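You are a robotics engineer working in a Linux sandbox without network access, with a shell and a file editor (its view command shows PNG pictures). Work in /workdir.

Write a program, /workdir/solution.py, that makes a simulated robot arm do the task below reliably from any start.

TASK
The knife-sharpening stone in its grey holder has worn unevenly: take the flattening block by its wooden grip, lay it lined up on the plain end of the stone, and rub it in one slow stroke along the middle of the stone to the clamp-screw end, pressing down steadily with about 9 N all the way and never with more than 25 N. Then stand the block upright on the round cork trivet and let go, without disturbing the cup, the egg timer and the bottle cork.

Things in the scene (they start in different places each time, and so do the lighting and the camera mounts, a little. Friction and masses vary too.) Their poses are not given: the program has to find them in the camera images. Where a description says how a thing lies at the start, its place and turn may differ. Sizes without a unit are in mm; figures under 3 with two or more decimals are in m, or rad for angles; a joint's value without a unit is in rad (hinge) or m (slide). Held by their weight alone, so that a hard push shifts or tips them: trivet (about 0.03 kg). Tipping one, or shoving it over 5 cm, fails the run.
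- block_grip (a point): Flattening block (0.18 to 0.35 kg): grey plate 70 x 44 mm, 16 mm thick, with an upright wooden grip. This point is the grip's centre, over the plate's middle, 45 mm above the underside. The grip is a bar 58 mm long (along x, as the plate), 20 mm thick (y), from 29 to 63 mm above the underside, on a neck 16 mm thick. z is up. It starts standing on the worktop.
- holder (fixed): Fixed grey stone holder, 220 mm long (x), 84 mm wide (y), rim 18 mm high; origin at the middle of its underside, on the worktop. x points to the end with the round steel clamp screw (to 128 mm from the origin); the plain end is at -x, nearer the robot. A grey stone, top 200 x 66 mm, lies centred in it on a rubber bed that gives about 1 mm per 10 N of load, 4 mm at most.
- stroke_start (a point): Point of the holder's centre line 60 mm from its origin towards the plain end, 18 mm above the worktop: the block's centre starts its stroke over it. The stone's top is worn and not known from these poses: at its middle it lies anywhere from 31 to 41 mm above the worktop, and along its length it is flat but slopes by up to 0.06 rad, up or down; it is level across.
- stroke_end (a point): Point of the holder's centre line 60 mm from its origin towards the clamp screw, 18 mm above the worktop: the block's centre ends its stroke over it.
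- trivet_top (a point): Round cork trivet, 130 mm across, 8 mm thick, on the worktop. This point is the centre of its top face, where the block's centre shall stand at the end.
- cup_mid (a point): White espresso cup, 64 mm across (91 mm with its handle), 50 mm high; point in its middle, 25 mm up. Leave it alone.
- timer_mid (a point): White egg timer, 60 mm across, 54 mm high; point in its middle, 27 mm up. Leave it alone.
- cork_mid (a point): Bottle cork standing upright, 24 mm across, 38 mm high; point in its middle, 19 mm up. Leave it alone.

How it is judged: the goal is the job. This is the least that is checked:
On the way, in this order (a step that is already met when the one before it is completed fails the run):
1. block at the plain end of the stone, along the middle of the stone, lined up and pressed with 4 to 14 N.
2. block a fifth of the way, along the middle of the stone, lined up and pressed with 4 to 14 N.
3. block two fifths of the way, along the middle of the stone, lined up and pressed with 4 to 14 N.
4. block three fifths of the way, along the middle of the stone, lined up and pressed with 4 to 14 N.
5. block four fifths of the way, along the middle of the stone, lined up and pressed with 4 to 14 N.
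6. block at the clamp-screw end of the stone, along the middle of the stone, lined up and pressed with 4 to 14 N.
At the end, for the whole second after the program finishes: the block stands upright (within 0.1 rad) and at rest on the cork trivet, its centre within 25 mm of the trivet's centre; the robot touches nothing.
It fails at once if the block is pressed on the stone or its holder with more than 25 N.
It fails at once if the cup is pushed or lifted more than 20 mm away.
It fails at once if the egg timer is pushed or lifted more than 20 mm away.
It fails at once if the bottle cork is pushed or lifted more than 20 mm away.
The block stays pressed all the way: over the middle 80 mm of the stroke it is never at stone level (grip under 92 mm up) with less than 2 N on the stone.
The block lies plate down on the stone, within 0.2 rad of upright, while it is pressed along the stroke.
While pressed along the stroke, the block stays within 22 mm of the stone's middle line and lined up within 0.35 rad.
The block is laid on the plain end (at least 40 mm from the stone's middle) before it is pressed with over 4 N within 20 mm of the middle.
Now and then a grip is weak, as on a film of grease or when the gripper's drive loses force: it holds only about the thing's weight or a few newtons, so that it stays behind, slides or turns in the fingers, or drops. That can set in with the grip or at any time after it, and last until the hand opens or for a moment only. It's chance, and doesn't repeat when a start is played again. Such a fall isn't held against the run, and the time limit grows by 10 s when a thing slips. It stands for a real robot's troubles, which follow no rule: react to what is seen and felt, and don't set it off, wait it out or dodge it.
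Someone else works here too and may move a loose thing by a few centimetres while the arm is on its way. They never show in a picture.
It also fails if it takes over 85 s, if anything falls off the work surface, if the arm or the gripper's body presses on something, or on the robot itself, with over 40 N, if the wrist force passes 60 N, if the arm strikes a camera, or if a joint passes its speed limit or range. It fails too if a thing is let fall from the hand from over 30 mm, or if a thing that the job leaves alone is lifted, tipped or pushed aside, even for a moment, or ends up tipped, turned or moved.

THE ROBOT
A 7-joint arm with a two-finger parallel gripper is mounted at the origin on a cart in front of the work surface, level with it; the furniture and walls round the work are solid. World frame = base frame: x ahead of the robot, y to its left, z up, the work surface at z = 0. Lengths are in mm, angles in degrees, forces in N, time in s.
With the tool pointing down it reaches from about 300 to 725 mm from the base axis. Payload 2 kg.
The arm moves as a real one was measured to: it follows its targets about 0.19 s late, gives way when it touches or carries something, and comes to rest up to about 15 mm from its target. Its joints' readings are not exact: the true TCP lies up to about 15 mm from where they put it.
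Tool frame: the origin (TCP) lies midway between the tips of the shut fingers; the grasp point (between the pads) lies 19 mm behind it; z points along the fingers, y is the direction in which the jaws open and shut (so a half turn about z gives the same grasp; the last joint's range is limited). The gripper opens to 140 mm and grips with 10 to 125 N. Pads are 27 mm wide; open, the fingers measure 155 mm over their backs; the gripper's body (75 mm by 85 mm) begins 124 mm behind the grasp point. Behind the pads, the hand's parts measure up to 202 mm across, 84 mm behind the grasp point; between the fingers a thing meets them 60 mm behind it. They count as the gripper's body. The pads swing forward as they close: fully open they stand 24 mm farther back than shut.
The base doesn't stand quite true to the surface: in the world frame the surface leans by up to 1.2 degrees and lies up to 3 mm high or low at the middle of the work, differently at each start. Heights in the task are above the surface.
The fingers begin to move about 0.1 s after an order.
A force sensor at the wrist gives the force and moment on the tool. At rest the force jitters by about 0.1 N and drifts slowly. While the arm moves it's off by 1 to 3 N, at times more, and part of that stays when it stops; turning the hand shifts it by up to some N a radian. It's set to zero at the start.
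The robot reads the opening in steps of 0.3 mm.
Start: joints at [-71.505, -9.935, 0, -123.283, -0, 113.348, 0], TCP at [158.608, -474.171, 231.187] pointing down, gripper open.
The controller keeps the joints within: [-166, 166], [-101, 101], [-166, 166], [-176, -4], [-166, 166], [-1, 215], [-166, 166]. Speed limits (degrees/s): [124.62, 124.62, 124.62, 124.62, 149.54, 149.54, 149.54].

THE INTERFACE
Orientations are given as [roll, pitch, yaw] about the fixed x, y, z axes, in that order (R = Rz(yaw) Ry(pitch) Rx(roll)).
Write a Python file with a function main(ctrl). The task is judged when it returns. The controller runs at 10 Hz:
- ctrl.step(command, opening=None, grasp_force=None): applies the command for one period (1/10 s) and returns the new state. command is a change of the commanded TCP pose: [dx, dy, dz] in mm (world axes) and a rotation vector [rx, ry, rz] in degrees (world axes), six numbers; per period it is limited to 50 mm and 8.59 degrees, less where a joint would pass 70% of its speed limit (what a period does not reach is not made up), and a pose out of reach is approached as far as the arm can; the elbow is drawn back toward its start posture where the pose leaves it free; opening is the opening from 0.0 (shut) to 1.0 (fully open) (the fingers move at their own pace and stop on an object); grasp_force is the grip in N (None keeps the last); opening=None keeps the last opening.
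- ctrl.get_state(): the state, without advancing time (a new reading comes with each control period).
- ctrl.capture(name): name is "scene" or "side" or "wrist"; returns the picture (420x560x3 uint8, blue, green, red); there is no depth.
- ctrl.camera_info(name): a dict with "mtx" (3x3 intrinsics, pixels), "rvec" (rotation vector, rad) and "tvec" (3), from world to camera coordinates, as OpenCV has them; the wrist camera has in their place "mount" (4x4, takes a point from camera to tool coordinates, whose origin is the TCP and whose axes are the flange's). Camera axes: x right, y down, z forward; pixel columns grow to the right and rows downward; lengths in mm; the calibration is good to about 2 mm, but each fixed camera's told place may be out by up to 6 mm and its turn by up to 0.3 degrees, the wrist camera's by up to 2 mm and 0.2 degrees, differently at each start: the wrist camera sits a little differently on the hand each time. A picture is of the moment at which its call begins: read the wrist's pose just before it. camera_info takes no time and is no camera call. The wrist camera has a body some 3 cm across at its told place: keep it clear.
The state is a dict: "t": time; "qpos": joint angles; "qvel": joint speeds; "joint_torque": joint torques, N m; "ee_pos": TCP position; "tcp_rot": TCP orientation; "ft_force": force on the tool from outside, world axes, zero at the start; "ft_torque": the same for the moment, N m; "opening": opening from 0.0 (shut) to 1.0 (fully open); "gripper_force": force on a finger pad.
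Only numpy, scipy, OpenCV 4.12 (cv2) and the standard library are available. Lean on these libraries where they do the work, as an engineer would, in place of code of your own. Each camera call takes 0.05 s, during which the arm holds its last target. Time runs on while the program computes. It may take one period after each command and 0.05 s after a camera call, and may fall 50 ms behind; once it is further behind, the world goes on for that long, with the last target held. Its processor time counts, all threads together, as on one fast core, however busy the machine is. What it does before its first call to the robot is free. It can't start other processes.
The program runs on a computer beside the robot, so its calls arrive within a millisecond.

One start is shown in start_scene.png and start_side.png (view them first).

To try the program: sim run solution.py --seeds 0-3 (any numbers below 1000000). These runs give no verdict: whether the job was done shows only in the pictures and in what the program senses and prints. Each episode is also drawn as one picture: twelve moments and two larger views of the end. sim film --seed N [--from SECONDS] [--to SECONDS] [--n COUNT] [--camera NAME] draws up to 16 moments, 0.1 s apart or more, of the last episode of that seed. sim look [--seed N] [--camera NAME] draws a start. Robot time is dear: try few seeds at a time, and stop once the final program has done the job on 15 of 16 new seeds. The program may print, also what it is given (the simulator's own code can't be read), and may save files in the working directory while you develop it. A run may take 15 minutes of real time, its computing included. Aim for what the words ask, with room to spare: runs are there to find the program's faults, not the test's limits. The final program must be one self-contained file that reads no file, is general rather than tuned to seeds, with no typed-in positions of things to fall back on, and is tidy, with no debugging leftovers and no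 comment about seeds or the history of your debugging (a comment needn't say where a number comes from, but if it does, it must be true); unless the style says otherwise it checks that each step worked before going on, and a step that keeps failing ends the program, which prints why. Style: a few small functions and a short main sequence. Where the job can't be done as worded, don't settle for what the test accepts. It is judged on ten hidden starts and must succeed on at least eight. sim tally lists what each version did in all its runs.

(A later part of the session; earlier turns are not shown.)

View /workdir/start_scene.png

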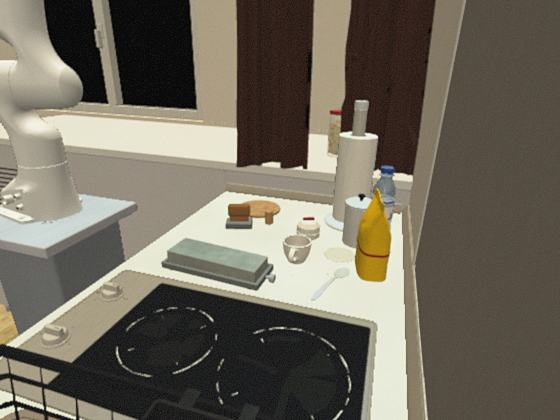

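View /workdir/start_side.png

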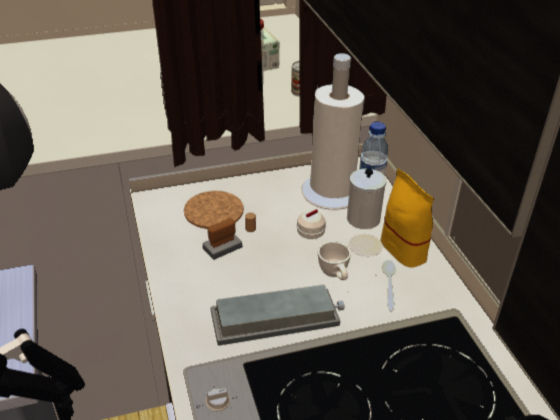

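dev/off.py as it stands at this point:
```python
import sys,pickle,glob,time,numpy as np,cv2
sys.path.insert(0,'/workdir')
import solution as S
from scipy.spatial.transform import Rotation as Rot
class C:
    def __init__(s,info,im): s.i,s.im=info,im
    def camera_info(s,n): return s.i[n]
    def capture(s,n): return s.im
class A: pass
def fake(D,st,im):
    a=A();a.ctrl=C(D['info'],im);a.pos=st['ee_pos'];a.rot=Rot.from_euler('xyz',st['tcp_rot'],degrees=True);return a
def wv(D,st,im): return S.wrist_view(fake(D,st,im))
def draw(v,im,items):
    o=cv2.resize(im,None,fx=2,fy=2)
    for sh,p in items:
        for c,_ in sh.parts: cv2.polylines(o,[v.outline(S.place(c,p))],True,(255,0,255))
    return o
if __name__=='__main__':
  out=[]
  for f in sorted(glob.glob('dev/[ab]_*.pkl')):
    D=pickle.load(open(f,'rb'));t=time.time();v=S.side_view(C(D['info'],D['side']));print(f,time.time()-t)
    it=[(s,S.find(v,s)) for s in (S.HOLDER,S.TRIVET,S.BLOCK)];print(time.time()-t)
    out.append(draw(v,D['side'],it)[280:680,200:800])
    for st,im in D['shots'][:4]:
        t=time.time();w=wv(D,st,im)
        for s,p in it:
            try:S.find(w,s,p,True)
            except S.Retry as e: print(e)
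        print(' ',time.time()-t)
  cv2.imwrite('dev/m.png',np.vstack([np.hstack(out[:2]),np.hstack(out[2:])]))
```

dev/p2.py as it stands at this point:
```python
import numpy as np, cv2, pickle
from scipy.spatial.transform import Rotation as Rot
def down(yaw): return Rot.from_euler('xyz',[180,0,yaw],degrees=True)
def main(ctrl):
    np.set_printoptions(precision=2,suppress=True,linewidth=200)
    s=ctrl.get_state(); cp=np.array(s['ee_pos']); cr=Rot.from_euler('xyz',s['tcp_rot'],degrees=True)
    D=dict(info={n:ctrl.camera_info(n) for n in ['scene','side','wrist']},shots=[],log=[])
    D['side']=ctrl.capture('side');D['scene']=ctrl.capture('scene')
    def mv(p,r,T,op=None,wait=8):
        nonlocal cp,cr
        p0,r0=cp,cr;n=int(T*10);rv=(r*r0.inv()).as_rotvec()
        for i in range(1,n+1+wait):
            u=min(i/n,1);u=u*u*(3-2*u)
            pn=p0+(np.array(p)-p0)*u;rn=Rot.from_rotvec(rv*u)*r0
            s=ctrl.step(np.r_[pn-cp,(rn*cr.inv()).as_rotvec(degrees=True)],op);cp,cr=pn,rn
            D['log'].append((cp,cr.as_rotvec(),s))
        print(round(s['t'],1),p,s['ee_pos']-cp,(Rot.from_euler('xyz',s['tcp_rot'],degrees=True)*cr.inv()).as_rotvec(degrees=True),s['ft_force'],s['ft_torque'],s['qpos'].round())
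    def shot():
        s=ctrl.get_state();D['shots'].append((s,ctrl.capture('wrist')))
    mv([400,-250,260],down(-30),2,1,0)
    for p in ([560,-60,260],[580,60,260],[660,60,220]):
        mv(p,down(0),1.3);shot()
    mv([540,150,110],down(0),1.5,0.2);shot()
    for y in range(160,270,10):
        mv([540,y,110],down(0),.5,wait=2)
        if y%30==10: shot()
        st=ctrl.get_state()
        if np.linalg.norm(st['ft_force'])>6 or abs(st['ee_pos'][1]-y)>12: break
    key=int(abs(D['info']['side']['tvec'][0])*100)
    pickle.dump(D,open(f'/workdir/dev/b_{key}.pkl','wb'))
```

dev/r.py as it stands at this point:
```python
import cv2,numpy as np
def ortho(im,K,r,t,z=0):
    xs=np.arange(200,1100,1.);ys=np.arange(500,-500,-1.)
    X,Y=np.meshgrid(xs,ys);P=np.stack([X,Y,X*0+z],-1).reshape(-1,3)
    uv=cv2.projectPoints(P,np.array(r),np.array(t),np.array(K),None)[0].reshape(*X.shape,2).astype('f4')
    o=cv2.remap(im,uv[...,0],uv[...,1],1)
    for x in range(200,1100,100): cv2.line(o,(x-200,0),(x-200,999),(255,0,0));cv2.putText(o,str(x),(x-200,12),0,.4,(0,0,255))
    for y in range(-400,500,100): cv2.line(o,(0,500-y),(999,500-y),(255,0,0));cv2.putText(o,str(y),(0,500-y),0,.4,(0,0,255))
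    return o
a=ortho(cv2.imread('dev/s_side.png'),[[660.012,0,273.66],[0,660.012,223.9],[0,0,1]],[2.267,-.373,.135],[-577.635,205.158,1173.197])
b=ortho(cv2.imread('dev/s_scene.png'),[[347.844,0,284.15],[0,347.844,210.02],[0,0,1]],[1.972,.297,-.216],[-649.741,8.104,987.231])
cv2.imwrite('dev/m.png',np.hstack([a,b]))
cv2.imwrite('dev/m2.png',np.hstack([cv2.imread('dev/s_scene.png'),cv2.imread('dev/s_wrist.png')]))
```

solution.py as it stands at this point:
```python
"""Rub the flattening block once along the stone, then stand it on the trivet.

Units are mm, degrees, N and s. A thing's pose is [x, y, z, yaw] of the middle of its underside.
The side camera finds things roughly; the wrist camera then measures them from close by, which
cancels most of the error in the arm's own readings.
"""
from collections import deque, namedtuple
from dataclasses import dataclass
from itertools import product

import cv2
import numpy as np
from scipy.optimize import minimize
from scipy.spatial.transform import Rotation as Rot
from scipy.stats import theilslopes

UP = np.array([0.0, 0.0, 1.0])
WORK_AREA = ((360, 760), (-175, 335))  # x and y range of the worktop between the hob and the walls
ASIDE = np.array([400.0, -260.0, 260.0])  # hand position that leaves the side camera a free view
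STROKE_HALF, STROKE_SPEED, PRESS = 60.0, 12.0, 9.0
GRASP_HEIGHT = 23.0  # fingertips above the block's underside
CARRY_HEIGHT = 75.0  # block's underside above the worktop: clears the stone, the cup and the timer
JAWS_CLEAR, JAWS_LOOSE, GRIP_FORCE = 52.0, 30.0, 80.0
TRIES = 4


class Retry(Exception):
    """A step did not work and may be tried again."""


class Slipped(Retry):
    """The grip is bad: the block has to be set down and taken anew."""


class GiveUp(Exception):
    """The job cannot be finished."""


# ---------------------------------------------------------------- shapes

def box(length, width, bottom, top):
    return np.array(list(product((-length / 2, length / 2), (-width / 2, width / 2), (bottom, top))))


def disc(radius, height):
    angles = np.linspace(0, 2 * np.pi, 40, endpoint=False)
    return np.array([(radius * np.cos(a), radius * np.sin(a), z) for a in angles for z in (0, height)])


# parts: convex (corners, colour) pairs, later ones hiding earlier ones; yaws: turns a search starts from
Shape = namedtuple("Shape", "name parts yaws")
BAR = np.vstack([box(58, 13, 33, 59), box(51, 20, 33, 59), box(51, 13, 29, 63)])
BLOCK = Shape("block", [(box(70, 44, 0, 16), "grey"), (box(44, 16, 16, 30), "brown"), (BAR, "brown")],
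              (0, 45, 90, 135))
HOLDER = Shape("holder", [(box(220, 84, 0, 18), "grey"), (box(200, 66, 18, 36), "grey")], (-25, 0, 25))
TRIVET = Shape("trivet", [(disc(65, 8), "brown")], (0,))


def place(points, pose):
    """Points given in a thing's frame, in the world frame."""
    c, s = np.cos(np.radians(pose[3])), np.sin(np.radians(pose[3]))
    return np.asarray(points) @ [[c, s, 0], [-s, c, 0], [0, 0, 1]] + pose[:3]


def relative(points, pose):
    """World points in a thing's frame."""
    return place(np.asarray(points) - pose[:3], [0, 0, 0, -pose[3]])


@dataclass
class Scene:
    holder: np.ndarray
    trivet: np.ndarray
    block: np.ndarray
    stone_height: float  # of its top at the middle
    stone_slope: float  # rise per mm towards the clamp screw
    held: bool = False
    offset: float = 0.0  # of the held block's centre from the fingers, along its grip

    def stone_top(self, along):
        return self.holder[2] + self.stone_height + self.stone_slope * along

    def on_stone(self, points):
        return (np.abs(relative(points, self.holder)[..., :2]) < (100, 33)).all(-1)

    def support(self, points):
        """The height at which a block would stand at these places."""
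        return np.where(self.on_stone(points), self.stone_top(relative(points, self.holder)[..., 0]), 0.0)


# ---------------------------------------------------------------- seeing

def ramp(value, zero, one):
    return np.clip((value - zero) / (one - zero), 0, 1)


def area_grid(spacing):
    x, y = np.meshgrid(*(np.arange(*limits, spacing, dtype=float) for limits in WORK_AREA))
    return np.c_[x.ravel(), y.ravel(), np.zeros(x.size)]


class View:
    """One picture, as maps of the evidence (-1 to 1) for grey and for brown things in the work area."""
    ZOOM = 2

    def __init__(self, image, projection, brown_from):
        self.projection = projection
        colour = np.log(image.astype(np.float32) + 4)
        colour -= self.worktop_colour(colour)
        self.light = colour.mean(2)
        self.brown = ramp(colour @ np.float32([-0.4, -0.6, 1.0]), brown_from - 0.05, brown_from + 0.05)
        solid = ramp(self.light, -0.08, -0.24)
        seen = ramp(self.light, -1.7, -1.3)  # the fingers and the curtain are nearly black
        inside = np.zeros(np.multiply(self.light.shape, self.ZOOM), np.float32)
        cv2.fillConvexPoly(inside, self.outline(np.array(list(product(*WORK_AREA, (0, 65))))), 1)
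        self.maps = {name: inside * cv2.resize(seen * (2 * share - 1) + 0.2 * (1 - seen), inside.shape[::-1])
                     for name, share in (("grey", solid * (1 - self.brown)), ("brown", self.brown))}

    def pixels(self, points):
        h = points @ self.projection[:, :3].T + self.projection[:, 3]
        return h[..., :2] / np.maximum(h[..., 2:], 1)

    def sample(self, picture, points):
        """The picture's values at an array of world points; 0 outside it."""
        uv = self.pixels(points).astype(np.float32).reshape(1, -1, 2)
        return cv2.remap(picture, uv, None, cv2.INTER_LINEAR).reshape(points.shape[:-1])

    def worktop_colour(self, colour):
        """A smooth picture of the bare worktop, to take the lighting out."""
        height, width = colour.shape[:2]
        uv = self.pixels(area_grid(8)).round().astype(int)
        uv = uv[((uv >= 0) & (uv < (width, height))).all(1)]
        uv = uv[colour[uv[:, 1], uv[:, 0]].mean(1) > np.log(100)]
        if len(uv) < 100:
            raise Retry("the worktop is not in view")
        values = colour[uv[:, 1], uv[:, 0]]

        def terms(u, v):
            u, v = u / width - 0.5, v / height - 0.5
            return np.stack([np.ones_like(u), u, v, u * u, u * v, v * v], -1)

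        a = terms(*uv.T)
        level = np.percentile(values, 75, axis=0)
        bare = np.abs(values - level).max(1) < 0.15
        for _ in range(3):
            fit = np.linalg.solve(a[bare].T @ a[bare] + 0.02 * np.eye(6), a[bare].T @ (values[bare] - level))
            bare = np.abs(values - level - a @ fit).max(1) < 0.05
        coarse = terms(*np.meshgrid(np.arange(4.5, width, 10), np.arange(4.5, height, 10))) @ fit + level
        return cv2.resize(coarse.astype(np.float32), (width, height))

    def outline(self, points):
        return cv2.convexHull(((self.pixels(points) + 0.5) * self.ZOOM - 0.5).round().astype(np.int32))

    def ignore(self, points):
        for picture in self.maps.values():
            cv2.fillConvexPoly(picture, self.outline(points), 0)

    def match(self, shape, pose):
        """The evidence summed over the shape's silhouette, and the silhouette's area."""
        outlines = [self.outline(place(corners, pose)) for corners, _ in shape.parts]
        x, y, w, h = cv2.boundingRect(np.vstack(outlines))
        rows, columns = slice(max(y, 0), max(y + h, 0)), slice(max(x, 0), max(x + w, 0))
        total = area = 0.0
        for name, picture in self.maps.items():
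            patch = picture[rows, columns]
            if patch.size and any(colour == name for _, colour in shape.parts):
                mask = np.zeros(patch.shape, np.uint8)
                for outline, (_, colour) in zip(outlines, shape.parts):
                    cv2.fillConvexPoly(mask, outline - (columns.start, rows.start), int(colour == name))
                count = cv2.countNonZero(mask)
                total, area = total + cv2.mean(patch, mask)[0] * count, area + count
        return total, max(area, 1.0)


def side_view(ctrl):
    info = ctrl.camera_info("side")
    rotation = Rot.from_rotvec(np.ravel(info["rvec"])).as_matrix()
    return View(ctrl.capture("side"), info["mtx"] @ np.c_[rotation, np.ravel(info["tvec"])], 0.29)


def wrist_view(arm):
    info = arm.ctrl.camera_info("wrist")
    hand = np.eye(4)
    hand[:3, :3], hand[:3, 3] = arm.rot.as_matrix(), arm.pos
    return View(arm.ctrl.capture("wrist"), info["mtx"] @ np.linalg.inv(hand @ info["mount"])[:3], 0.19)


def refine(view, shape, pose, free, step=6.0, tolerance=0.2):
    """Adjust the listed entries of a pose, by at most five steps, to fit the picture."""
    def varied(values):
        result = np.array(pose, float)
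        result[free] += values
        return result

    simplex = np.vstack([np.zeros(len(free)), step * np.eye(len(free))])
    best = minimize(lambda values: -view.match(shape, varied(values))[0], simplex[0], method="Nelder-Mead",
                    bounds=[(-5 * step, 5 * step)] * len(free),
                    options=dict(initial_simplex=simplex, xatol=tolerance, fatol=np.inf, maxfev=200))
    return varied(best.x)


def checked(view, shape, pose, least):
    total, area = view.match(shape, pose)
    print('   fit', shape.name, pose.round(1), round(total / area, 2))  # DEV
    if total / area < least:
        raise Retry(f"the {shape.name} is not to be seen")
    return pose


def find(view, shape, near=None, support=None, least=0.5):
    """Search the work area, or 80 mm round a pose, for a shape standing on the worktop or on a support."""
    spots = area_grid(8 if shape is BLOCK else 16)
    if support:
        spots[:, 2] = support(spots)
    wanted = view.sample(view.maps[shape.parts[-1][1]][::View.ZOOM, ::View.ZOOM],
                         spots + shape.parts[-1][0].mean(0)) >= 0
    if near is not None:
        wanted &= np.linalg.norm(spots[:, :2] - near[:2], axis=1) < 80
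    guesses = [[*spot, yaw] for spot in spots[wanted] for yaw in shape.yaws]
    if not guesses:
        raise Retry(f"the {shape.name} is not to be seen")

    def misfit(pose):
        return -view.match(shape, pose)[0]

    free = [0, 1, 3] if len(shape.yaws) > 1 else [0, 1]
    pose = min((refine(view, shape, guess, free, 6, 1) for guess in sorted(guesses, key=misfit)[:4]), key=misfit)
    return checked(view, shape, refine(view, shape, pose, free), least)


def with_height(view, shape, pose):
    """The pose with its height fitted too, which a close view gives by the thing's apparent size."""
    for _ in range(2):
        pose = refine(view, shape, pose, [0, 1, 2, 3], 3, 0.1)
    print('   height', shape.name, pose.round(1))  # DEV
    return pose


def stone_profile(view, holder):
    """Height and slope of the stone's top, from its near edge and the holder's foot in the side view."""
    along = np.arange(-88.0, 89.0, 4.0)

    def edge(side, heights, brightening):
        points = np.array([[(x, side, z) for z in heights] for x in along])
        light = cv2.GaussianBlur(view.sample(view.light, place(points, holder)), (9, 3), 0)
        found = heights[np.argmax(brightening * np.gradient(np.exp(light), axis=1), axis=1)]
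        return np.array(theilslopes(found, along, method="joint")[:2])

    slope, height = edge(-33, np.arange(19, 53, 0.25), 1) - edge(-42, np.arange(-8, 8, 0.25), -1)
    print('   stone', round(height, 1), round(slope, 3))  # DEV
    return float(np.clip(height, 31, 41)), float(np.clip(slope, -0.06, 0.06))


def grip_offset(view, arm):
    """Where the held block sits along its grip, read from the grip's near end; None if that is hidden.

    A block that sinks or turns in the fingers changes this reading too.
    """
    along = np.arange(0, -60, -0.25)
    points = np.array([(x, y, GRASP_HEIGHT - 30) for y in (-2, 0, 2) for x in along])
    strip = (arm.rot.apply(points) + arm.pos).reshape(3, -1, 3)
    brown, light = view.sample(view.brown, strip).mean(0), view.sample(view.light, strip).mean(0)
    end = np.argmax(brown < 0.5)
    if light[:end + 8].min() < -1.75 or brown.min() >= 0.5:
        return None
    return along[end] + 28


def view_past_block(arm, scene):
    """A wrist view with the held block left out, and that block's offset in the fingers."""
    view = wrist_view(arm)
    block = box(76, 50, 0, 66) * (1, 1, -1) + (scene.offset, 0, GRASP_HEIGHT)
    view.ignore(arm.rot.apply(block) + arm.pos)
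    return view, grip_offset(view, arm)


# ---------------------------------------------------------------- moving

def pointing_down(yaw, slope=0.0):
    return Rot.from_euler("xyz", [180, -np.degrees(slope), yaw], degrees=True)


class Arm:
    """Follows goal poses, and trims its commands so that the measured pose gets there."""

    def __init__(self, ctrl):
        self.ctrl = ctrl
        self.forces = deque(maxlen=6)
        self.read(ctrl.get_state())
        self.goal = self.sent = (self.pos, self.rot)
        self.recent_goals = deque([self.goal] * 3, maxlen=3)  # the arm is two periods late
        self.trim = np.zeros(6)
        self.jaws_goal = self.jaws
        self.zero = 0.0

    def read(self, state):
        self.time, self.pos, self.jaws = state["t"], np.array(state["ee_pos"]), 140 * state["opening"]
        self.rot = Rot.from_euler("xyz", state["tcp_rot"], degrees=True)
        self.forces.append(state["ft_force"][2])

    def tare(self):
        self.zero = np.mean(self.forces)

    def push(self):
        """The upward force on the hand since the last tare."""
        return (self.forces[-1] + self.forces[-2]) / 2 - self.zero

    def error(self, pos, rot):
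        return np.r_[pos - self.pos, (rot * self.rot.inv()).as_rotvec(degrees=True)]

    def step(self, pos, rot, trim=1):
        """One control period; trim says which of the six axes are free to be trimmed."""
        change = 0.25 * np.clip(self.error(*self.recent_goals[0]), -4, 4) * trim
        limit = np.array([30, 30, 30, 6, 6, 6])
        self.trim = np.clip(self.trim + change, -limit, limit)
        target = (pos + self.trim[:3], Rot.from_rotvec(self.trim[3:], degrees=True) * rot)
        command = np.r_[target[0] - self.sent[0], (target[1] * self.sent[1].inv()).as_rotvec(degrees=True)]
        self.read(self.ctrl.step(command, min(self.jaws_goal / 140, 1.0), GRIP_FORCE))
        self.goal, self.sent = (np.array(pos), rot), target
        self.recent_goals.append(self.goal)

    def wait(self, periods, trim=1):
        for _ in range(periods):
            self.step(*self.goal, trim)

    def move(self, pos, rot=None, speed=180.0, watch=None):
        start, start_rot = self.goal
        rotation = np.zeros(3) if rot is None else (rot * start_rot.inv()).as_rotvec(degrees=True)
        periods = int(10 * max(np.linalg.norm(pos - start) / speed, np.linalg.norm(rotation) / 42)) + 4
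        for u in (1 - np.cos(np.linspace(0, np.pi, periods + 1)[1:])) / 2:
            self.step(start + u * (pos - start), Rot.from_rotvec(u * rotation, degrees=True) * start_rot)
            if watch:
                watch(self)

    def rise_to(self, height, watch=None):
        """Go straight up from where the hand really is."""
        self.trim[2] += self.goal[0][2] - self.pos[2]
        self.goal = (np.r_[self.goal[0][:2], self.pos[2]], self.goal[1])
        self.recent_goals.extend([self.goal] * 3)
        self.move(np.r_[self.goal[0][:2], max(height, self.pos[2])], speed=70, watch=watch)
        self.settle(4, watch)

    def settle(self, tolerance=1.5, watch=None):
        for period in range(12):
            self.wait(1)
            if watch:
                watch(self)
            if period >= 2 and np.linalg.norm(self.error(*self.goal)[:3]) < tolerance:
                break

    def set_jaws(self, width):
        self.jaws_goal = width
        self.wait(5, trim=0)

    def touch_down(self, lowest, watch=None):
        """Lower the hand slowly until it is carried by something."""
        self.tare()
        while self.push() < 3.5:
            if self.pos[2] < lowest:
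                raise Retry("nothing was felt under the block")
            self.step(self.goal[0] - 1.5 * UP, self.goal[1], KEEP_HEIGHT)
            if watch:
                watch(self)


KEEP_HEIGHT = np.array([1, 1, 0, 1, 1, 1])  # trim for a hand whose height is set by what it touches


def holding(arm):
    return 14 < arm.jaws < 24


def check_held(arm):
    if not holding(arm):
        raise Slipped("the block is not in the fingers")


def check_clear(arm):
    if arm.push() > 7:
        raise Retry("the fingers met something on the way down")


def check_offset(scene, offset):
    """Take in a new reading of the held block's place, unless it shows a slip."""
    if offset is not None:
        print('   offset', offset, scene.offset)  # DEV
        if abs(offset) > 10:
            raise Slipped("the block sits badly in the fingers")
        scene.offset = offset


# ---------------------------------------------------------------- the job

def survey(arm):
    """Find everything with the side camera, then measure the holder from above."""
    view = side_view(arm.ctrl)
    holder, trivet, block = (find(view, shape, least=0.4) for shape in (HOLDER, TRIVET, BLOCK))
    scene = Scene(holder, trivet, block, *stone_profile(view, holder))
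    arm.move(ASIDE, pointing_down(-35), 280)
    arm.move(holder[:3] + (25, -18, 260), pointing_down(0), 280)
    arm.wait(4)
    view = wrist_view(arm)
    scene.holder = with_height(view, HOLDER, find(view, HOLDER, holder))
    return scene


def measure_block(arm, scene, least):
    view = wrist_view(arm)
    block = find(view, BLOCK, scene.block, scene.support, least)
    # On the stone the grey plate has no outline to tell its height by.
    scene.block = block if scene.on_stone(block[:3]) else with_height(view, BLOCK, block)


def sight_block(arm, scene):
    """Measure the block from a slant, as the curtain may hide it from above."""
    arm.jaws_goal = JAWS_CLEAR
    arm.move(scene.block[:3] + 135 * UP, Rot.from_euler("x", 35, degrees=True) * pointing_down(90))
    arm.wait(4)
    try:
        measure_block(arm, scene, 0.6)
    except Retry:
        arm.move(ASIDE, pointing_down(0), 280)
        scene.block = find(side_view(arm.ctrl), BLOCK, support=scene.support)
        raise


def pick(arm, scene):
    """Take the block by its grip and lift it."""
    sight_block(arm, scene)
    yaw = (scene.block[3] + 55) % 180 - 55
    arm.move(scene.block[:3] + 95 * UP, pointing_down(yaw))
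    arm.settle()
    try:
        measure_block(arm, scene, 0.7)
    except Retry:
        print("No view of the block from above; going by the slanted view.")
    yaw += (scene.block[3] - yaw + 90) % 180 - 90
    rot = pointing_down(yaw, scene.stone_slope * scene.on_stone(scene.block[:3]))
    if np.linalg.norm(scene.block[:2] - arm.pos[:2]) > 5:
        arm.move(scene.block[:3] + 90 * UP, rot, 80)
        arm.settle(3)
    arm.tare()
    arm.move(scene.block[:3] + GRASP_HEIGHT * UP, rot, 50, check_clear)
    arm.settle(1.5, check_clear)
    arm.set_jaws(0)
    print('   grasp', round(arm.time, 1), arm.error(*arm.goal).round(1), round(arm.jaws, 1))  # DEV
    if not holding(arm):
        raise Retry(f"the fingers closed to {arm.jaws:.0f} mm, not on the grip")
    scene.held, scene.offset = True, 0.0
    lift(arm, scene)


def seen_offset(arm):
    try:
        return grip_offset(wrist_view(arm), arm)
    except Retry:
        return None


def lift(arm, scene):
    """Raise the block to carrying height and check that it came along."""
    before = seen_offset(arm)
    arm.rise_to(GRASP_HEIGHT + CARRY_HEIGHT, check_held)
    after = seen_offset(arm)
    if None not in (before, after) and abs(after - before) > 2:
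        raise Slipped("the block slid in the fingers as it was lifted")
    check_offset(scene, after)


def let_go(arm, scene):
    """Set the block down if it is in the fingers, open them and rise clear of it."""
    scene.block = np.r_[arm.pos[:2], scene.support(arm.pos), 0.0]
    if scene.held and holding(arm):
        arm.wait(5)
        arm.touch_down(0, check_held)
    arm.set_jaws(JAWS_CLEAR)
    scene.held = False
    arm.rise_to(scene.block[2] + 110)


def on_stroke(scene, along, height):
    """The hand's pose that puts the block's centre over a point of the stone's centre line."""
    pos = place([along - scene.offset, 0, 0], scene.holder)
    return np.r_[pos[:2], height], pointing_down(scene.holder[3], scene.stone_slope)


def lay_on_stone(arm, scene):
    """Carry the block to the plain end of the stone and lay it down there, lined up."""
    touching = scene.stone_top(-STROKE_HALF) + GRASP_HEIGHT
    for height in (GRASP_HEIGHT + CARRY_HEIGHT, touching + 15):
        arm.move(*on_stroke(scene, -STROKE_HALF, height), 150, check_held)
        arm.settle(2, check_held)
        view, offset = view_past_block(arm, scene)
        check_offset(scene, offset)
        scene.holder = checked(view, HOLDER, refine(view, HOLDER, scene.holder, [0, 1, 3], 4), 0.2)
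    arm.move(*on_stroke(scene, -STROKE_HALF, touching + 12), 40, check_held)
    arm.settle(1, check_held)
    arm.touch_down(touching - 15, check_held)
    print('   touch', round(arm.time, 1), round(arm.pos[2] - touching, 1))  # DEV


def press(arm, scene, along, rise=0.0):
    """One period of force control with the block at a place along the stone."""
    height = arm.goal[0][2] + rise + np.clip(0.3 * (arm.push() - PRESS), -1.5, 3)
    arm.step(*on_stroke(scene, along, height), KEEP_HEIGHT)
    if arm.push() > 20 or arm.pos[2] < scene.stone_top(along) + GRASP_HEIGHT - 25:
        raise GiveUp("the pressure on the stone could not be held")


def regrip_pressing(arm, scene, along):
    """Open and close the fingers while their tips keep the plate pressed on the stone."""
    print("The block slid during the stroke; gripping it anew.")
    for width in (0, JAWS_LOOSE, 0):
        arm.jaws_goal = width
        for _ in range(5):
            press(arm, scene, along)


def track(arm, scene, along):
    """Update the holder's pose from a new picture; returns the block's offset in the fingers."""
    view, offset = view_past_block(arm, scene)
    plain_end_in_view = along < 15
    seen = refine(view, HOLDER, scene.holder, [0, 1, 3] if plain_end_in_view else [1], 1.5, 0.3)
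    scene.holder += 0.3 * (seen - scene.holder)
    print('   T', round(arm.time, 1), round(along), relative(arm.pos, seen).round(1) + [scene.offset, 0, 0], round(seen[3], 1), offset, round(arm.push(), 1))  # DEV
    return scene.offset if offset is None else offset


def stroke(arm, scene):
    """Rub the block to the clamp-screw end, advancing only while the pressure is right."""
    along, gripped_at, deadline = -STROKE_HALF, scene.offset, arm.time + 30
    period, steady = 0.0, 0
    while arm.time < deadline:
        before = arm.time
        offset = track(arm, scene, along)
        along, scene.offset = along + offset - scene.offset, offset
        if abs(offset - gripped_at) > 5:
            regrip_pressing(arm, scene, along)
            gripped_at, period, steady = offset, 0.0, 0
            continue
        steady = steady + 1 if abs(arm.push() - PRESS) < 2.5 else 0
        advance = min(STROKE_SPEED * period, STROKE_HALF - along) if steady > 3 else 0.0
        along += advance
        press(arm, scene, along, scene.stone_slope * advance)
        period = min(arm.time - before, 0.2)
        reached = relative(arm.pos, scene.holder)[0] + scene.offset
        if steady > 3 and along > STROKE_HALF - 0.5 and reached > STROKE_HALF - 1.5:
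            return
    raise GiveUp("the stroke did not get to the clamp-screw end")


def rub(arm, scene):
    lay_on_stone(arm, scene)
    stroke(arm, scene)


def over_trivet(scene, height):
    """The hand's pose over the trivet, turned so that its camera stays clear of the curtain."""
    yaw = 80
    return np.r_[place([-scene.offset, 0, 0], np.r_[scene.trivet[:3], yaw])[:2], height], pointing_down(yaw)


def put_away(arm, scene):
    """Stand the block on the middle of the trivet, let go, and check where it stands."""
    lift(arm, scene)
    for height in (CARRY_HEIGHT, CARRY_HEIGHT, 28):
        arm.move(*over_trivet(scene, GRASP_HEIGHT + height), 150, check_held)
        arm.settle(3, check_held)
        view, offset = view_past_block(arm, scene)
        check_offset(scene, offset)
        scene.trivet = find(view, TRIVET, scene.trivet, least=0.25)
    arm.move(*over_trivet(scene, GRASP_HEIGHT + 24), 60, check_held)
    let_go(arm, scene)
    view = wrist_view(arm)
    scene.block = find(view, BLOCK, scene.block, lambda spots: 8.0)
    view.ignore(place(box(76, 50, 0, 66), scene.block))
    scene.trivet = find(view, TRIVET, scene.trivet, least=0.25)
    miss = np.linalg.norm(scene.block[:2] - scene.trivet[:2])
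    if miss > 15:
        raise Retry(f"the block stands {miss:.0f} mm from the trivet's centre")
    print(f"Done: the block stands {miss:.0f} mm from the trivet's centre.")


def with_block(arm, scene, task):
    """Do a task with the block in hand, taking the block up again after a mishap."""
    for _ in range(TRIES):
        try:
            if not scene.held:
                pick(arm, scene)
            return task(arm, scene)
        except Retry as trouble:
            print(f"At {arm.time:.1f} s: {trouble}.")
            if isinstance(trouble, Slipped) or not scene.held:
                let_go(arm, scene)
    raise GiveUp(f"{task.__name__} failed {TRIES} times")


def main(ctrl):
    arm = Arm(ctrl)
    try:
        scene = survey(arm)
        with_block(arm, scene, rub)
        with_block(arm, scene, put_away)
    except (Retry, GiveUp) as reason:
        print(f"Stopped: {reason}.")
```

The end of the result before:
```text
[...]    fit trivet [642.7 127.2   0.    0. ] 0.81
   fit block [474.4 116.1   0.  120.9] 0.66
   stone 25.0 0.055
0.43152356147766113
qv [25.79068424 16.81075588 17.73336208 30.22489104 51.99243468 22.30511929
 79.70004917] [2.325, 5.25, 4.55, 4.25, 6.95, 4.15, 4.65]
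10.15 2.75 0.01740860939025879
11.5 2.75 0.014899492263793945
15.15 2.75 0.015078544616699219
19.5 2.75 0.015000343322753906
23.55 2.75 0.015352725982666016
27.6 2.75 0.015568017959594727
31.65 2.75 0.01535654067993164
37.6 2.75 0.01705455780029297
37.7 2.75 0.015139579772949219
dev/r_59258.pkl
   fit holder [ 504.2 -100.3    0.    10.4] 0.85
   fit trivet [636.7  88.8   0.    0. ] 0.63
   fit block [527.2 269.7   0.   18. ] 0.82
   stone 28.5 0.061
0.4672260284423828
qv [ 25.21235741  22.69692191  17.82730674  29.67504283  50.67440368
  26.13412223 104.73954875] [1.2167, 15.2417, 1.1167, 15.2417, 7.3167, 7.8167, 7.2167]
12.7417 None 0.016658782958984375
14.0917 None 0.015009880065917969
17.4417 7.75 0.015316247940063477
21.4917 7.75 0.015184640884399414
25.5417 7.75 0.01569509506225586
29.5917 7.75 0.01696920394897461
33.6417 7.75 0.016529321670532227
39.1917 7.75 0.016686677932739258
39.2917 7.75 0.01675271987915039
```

```bash
cd /workdir; cat > dev/o3.py <<'E'
from off import *
np.set_printoptions(suppress=True)
top=[];bot=[]
for f in sorted(glob.glob('dev/[abr]_*.pkl')):
    D=pickle.load(open(f,'rb'));v=S.side_view(C(D['info'],D['side'] if 'side' in D else D['shots'][0][2]))
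    h=S.find(v,S.HOLDER)
    pts=np.array([[(x,-33,z) for x in np.arange(-115,115,.75)] for z in np.arange(60,-20,-.25)])
    l=np.exp(cv2.remap(v.light,v.pixels(S.place(pts,h)).astype('f4'),None,1));o=cv2.cvtColor(np.clip(l*230,0,255).astype('u1'),8)
    for z in range(0,60,10): o[(60-z)*4,::6]=(0,0,255)
    top.append(o)
    if '/r_' in f:
        for k in (2,8):
            n,st,im=D['shots'][k];w=wv(D,st,im);a=fake(D,st,im)
            if k==2: p=S.with_height(w,S.BLOCK,S.find(w,S.BLOCK))
            else:
                off=S.grip_offset(w,a);p=np.r_[a.pos+a.rot.apply([off,0,21]),st['tcp_rot'][2]]
            o=draw(w,im,[(S.BLOCK,p)]);c=(w.pixels(p[:3]+[0,0,30])*2).astype(int)
            bot.append(cv2.resize(o[max(c[1]-170,0):c[1]+170,c[0]-150:c[0]+150],(460,520)))
t=np.hstack(top);b=np.hstack(bot)
cv2.imwrite('dev/m.png',np.vstack([t[:,:1840],b]))
E
OMP_NUM_THREADS=1 python3 dev/o3.py
```

View /workdir/dev/m.png

```text
   fit holder [609.    6.8   0.   13.5] 0.93
   fit holder [574.  -39.9   0.  -13.6] 0.92
   fit holder [493.6 -46.4   0.    4.1] 0.82
   fit holder [487.4 -54.    0.  -15.3] 0.83
   fit holder [498.  -60.3   0.   -9.2] 0.74
   fit block [476.9 104.6   0.  122.4] 0.9
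   height block [476.9 104.8  -0.3 122.5]
   fit holder [ 504.2 -100.3    0.    10.4] 0.85
   fit block [537.2 282.7   0.   13.7] 0.92
   height block [537.2 282.7   0.   13.7]
```

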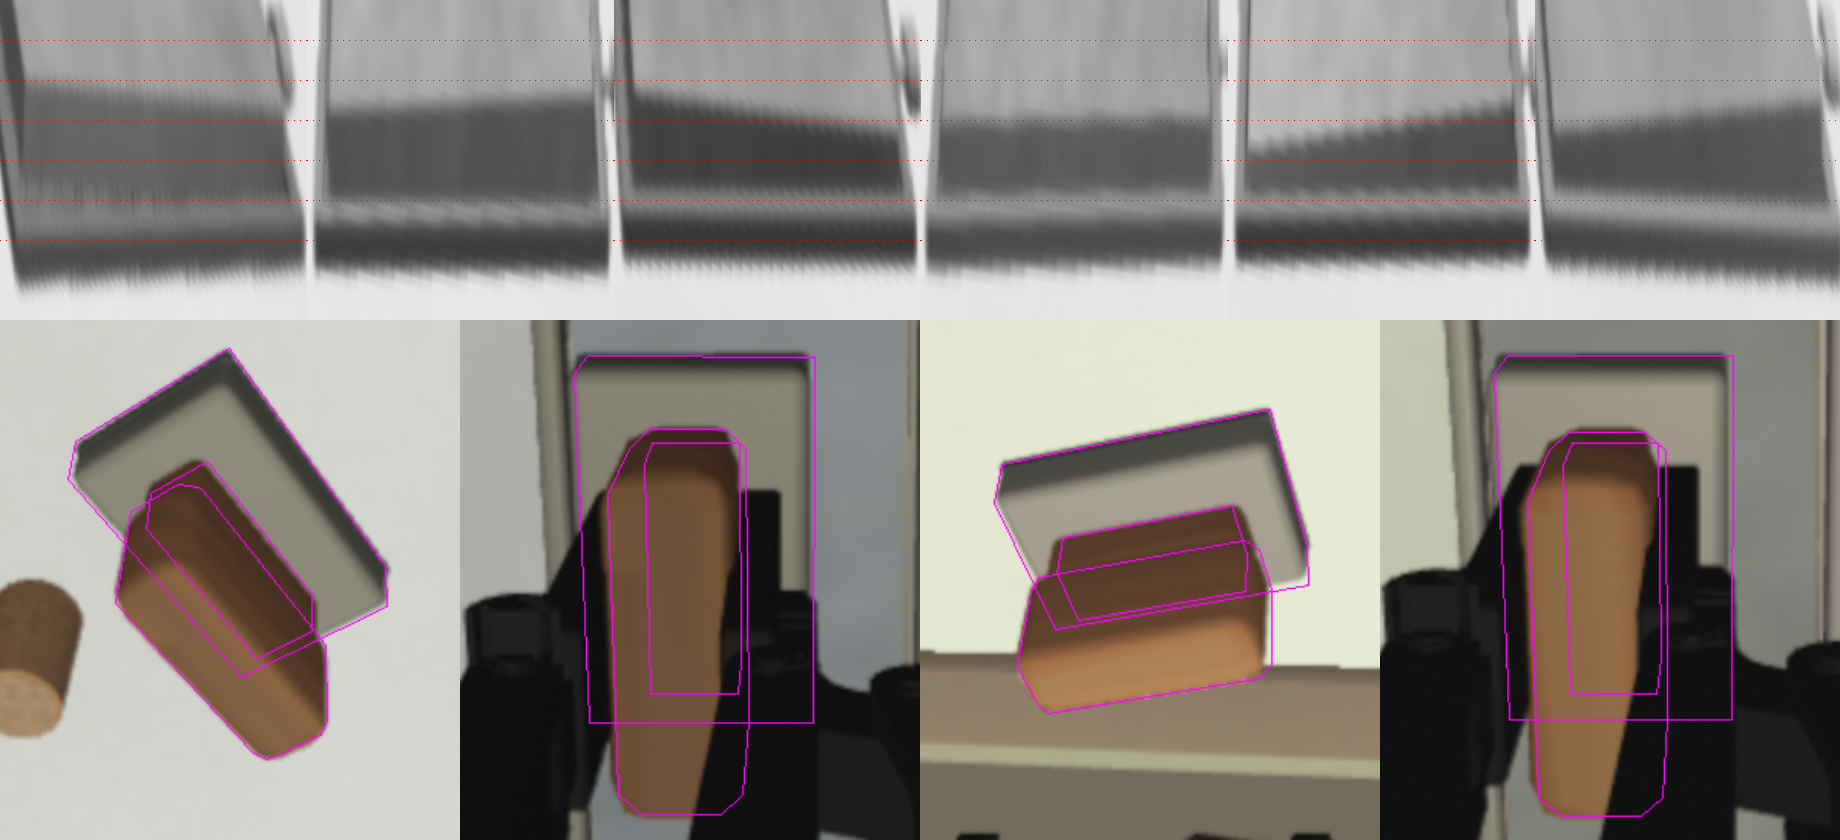

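```bash
cd /workdir; python3 - <<'E'
s=open('solution.py').read()
a=s.index("def stone_profile");b=s.index("def grip_offset")
s=s[:a]+'''def stone_slope(view, holder):
    """The slope of the stone's top: that of its near edge against the holder's foot, in the side view."""
    along = np.arange(-88.0, 89.0, 4.0)

    def edge_slope(side, heights, brightening):
        points = np.array([[(x, side, z) for z in heights] for x in along])
        light = cv2.GaussianBlur(view.sample(view.light, place(points, holder)), (9, 3), 0)
        return theilslopes(heights[np.argmax(brightening * np.gradient(light, axis=1), axis=1)], along)[0]

    slope = edge_slope(-33, np.arange(17, 53, 0.25), 1) - edge_slope(-42, np.arange(-8, 8, 0.25), -1)
    print('   slope', round(slope, 3))  # DEV
    return float(np.clip(slope, -0.06, 0.06))


'''+s[b:]
s=s.replace("*stone_profile(view, holder)","stone_slope(view, holder)")
s=s.replace("""    stone_height: float  # of its top at the middle
    stone_slope: float  # rise per mm towards the clamp screw
""","""    stone_slope: float  # rise per mm towards the clamp screw
    stone_height: float = 36.0  # of its top at the middle: the middle of its range until it has been touched
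""")
s=s.replace("abs(offset) > 10","abs(offset) > 12")
s=s.replace("""    arm.set_jaws(0)
    print('   grasp'""","""    arm.set_jaws(0)
    if 38 < arm.jaws < 48:  # the fingertips have caught the plate
        arm.set_jaws(JAWS_CLEAR)
        arm.rise_to(arm.pos[2] + 8)
        arm.set_jaws(0)
    print('   grasp'""")
s=s.replace("""round(arm.pos[2] - touching, 1))  # DEV
""","""round(arm.pos[2] - touching, 1))  # DEV
    scene.stone_height += np.clip(arm.pos[2] - touching, -8, 8)
""")
s=s.replace("touching + 15","touching + 18").replace("touching + 12","touching + 14").replace("touching - 15","touching - 18")
open('solution.py','w').write(s)
E
cat > dev/go.sh <<'E'
cd /workdir; cat solution.py dev/harness.txt > dev/run.py; sim run dev/run.py --seeds $1 > dev/out_$1.txt; cat dev/out_$1.txt | awk -v n=${2:-6} '/   T /{if(c++%n)next}{print}'
E
sh dev/go.sh 9-11
```

```text
seed 9: ran (48.74 s, 0.39 s of it while the program computed)
  peaks (forces smoothed over 0.04 s; joint_speed as a share of its limit): {'wrist_N': 7.3, 'joint_speed': 0.66}; upsets: ['block was moved 22 mm at 5.4 s']
  printed:
    key 58833
       fit holder [534.6  10.5   0.    7.9] 0.94
       fit trivet [465.7 210.9   0.    0. ] 0.74
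       fit block [583.7 264.9   0.  128.6] 0.84
       slope -0.048
       fit holder [544.9 -11.7   0.    7.6] 0.97
       height holder [544.3 -11.7   3.    7.4]
       fit block [572.2 246.7   0.  129.3] 0.92
       height block [5.722e+02 2.463e+02 3.000e-01 1.291e+02]
       fit block [516.1 214.2   0.  127.9] 0.38
    No view of the block from above; going by the slanted view.
       grasp 14.3 [-1.3 -0.9 -0.9 -0.   0.4  0.1] 18.0
       offset 3.5 0.0
       offset 3.5 3.5
       fit holder [546.   -6.2   3.    8. ] 0.31
       offset 3.5 3.5
       fit holder [545.9  -5.6   3.    8. ] 0.31
       touch 23.2 3.8
       T 23.2 -60 [-60.4  -1.7  65.7] 8.1 3.5 4.2
       T 24.1 -60 [-59.8  -1.8  64.8] 8.1 3.5 7.8
       T 25.0 -49 [-55.8  -0.2  64.3] 8.2 3.5 9.4
       T 25.9 -38 [-38.6   0.2  63.8] 8.2 3.5 9.7
       T 26.8 -28 [-30.5  -0.3  63.9] 8.2 3.5 9.0
       T 27.7 -17 [-20.7  -0.2  63.6] 8.2 3.5 9.0
       T 28.6 -6 [-9.7 -0.3 63.3] 8.3 3.5 9.0
       T 29.5 5 [ 1.5 -0.7 62.9] 8.6 3.5 8.9
       T 30.4 16 [12.1 -0.1 62.6] 8.3 3.5 9.0
       T 31.3 26 [22.8  0.  62.2] 8.3 3.5 9.1
       T 32.2 37 [33.6 -0.2 61.6] 8.3 3.5 8.4
       T 33.1 48 [44.25  0.1  60.9 ] 8.3 3.25 8.7
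       T 34.0 59 [55.05  0.6  60.2 ] 8.3 3.25 9.4
       offset 3.5 3.25
       offset 3.5 3.5
       fit trivet [479.1 201.4   0.    0. ] 0.5
       offset 3.5 3.5
       fit trivet [479.1 201.9   0.    0. ] 0.49
       offset 3.5 3.5
       fit trivet [478.3 203.6   0.    0. ] 0.45
       fit block [478.7 201.7   8.   80.5] 0.79
       fit trivet [478.9 201.2   0.    0. ] 0.43
    Done: the block stands 1 mm from the trivet's centre.
seed 10: ran (47.17 s, 0.42 s of it while the program computed)
  peaks (forces smoothed over 0.04 s; joint_speed as a share of its limit): {'wrist_N': 7.52, 'joint_speed': 0.47}
  printed:
    key 57326
       fit holder [509.7 -21.3   0.  -12.8] 0.97
       fit trivet [520.8 149.8   0.    0. ] 0.65
       fit block [659.  144.1   0.   95.3] 0.47
       slope 0.0
       fit holder [515.8 -54.9   0.  -14.2] 1.0
       height holder [515.6 -54.8   5.2 -14.2]
       fit block [659.5 123.9   0.  102.7] 0.93
       height block [659.5 123.7   0.  102.5]
       fit block [666.3 124.6   0.  103.5] 0.94
       height block [6.662e+02 1.245e+02 6.000e-01 1.034e+02]
       grasp 12.4 [-0.4 -0.2 -1.3 -0.   0.2  0. ] 18.3
       offset 2.25 0.0
       offset 2.25 2.25
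       fit holder [517.  -49.5   5.2 -13.5] 0.34
       offset 2.25 2.25
       fit holder [517.3 -48.7   5.2 -13.4] 0.34
       touch 21.4 1.2
       T 21.8 -60 [-55.85  -0.2   59.4 ] -13.5 2.25 7.6
       T 22.7 -55 [-55.75  -0.1   59.3 ] -13.5 2.25 8.5
       T 23.6 -44 [-53.45   0.    59.4 ] -13.5 2.25 8.0
       T 24.5 -33 [-34.95  -0.1   59.3 ] -13.5 2.25 9.1
       T 25.4 -22 [-25.15  -0.1   59.3 ] -13.3 2.25 8.5
       T 26.3 -11 [-15.25  -0.2   59.2 ] -13.5 2.25 9.1
       T 27.2 -1 [-4.45 -0.4  59.1 ] -13.4 2.25 8.8
       T 28.1 10 [ 6.15 -0.3  59.1 ] -13.4 2.25 9.0
       T 29.0 21 [17.15 -0.4  59.  ] -13.4 2.25 8.4
       T 29.9 32 [28.05 -0.4  58.8 ] -13.4 2.25 9.0
       T 30.8 43 [38.85 -0.2  58.7 ] -13.4 2.25 9.2
       T 31.7 53 [49.55 -0.2  58.5 ] -13.4 2.25 8.7
       offset 2.25 2.25
       offset 2.25 2.25
       fit trivet [531.9 128.3   0.    0. ] 0.6
       offset 2.25 2.25
       fit trivet [532. 129.   0.   0.] 0.48
       offset 2.25 2.25
       fit trivet [531.2 130.7   0.    0. ] 0.48
       fit block [534.4 128.8   8.   79.5] 0.95
       fit trivet [531.7 128.4   0.    0. ] 0.51
    Done: the block stands 3 mm from the trivet's centre.
seed 11: stopped at 2.80 s: the arm or the gripper's body pressed on something with over 40 N (arm wrist2 on hood_cabinet_c9) (2.8 s, 0.24 s of it while the program computed)
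  peaks (forces smoothed over 0.04 s; joint_speed as a share of its limit): {'wrist_N': 8.42, 'joint_speed': 0.26}
  printed:
    key 57477
       fit holder [554.5 -83.2   0.  -15.6] 0.91
       fit trivet [567.1  89.3   0.    0. ] 0.8
       fit block [429.2 159.7   0.   -0.5] 0.81
       slope 0.008
seed 9 drawn, picture: /workdir/pics/film_10_9.png
seed 10 drawn, picture: /workdir/pics/film_10_10.png
seed 11 drawn, picture: /workdir/pics/film_10_11.png
3 run
```

```bash
cd /workdir; python3 - <<'E'
s=open('/workdir/dev/p1.py').read()
s=s[:s.index("    mv([400")]+'''    mv([400,-250,260],down(-30),2,1,0)
    mv([430,0,250],down(0),2,1,0)
    for p,pitch,yaw in (([520,0,330],-85,0),([520,-130,330],-85,-10),([520,120,330],-85,0),([500,0,420],-95,0)):
        mv(p,Rot.from_euler('xyz',[180,pitch,yaw],degrees=True),4 if len(D['shots'])==0 else 2);shot()
    pickle.dump(D,open(f'/workdir/dev/up.pkl','wb'))
'''
open('/workdir/dev/p3.py','w').write(s)
E
sim run dev/p3.py --seeds 11
python3 -c "
import glob,pickle,cv2,numpy as np
I=[cv2.resize((255*(i/255.)**.6).astype('u1'),None,fx=1.5,fy=1.5) for s,i in pickle.load(open('dev/up.pkl','rb'))['shots']]
cv2.imwrite('dev/m2.png',np.vstack([np.hstack(I[:2]),np.hstack(I[2:])]))"
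```

View /workdir/dev/m2.png

```text
seed 11: ran (18.8 s)
  peaks (forces smoothed over 0.04 s; joint_speed as a share of its limit): {'wrist_N': 1.09, 'joint_speed': 0.73}
  printed:
    2.1 [400, -250, 260] [-8.38 -9.64 -4.38] [-1.51 -0.09 -2.03] [0.65 0.4  2.01] [ 0.07 -0.04  0.01] [ -48.  -17.   14. -127.    3.  111.   -4.]
    4.1 [430, 0, 250] [  2.9  -10.86  -0.64] [-0.8   0.24 -1.03] [ 0.44 -0.64 -0.42] [-0.02 -0.04  0.  ] [ -20.  -23.   17. -132.    6.  110.   -5.]
    8.9 [520, 0, 330] [14.16  6.47 51.62] [ 0.31 12.25  2.21] [-0.46 -0.21 -0.17] [-0.09  1.98 -0.01] [  32.  -45.  -16. -176.   39.  214.  -39.]
    11.8 [520, -130, 330] [12.77 10.46 46.48] [ 3.46 12.02  1.74] [-0.32 -0.14 -0.05] [ 0.27  1.96 -0.01] [  25.  -45.  -27. -174.   34.  214.  -42.]
    14.6 [520, 120, 330] [11.19  6.11 49.31] [-0.56 12.16  2.67] [-0.44  0.13  0.34] [-0.11  1.97 -0.01] [  14.  -33.   25. -171.   51.  214.  -21.]
    17.4 [500, 0, 420] [18.07  3.76 52.85] [ 0.86 12.37  1.16] [-0.58 -0.14 -0.28] [-0.06  2.04 -0.02] [  27.  -52.   -8. -175.   40.  215.  -37.]
seed 11 drawn, picture: /workdir/pics/film_11_11.png
1 run
```

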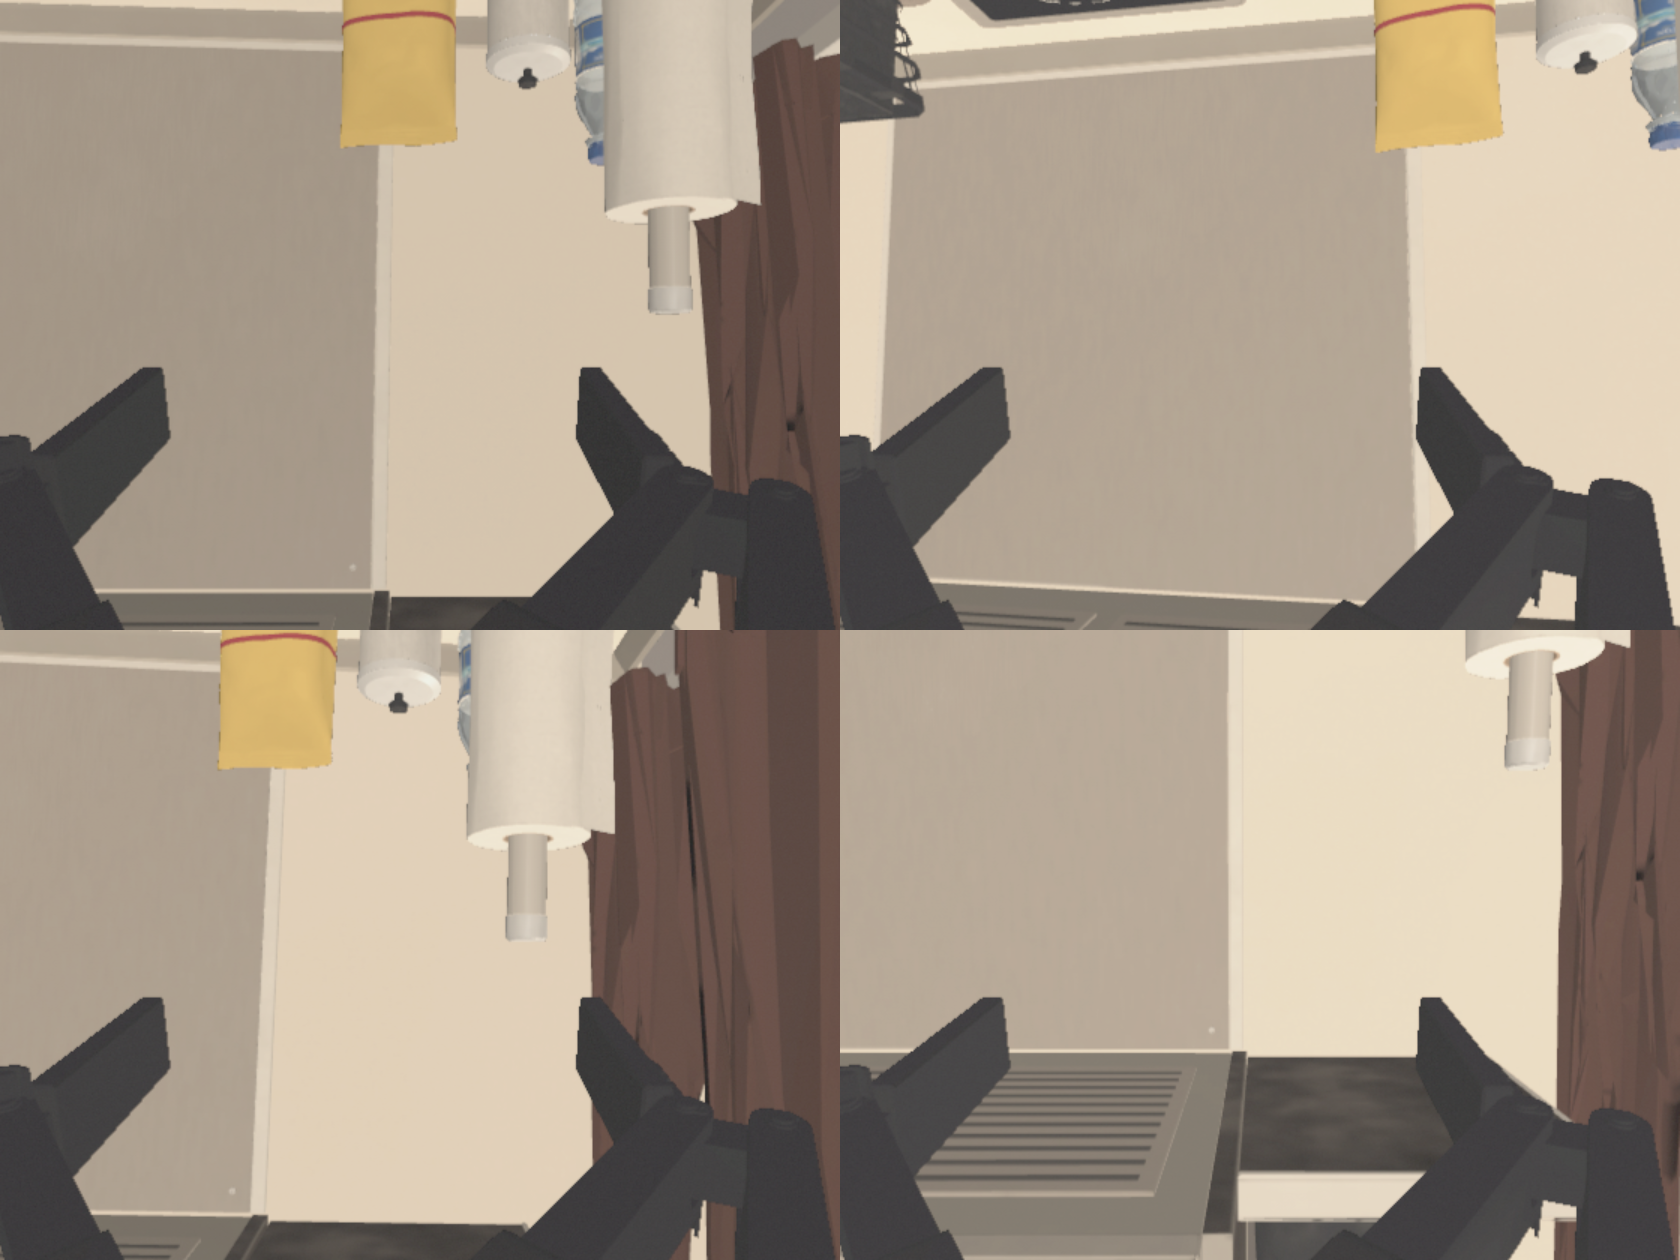

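```bash
cd /workdir; cat > dev/t2.py <<'E'
import pickle,numpy as np,cv2
from scipy.spatial.transform import Rotation as Rot
D=pickle.load(open('dev/up.pkl','rb'));w=D['info']['wrist']
def P(s):
    T=np.eye(4);T[:3,:3]=Rot.from_euler('xyz',s['tcp_rot'],degrees=True).as_matrix();T[:3,3]=s['ee_pos']
    return w['mtx']@np.linalg.inv(T@w['mount'])[:3]
Ps=[P(s) for s,i in D['shots']]
def px(k,p): return (np.array(p,float)-[840*(k%2),630*(k//2)])/1.5
def tri(a,pa,b,pb):
    X=cv2.triangulatePoints(Ps[a],Ps[b],px(a,pa),px(b,pb)).ravel();return (X[:3]/X[3]).round()
c=tri(2,(267,1216),3,(1246,1052));print('hood back corner',c,tri(0,(389,591),2,(267,1216)))
print('pole top',tri(0,(670,312),2,(526,940)),'roll left',tri(0,(605,214),2,(468,838)),'roll right',tri(0,(737,203),2,(590,833)))
def onz(k,p,z):
    M=Ps[k];C=-np.linalg.solve(M[:,:3],M[:,3]);d=np.linalg.solve(M[:,:3],[*px(k,p),1]);return (C+d*(z-C[2])/d[2]).round()
for p in [(1233,1232),(1204,1232),(1240,1174),(1420,1172),(1416,1057)]: print(p,onz(3,p,c[2]))
E
python3 dev/t2.py
```

```text
hood back corner [961.   6. 624.] [971.   2. 627.]
pole top [818. 244. 344.] roll left [837. 197. 255.] roll right [794. 292. 256.]
(1233, 1232) [612.   4. 624.]
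(1204, 1232) [613. -12. 624.]
(1240, 1174) [678.   6. 624.]
(1420, 1172) [675. 125. 624.]
(1416, 1057) [918. 185. 624.]
```

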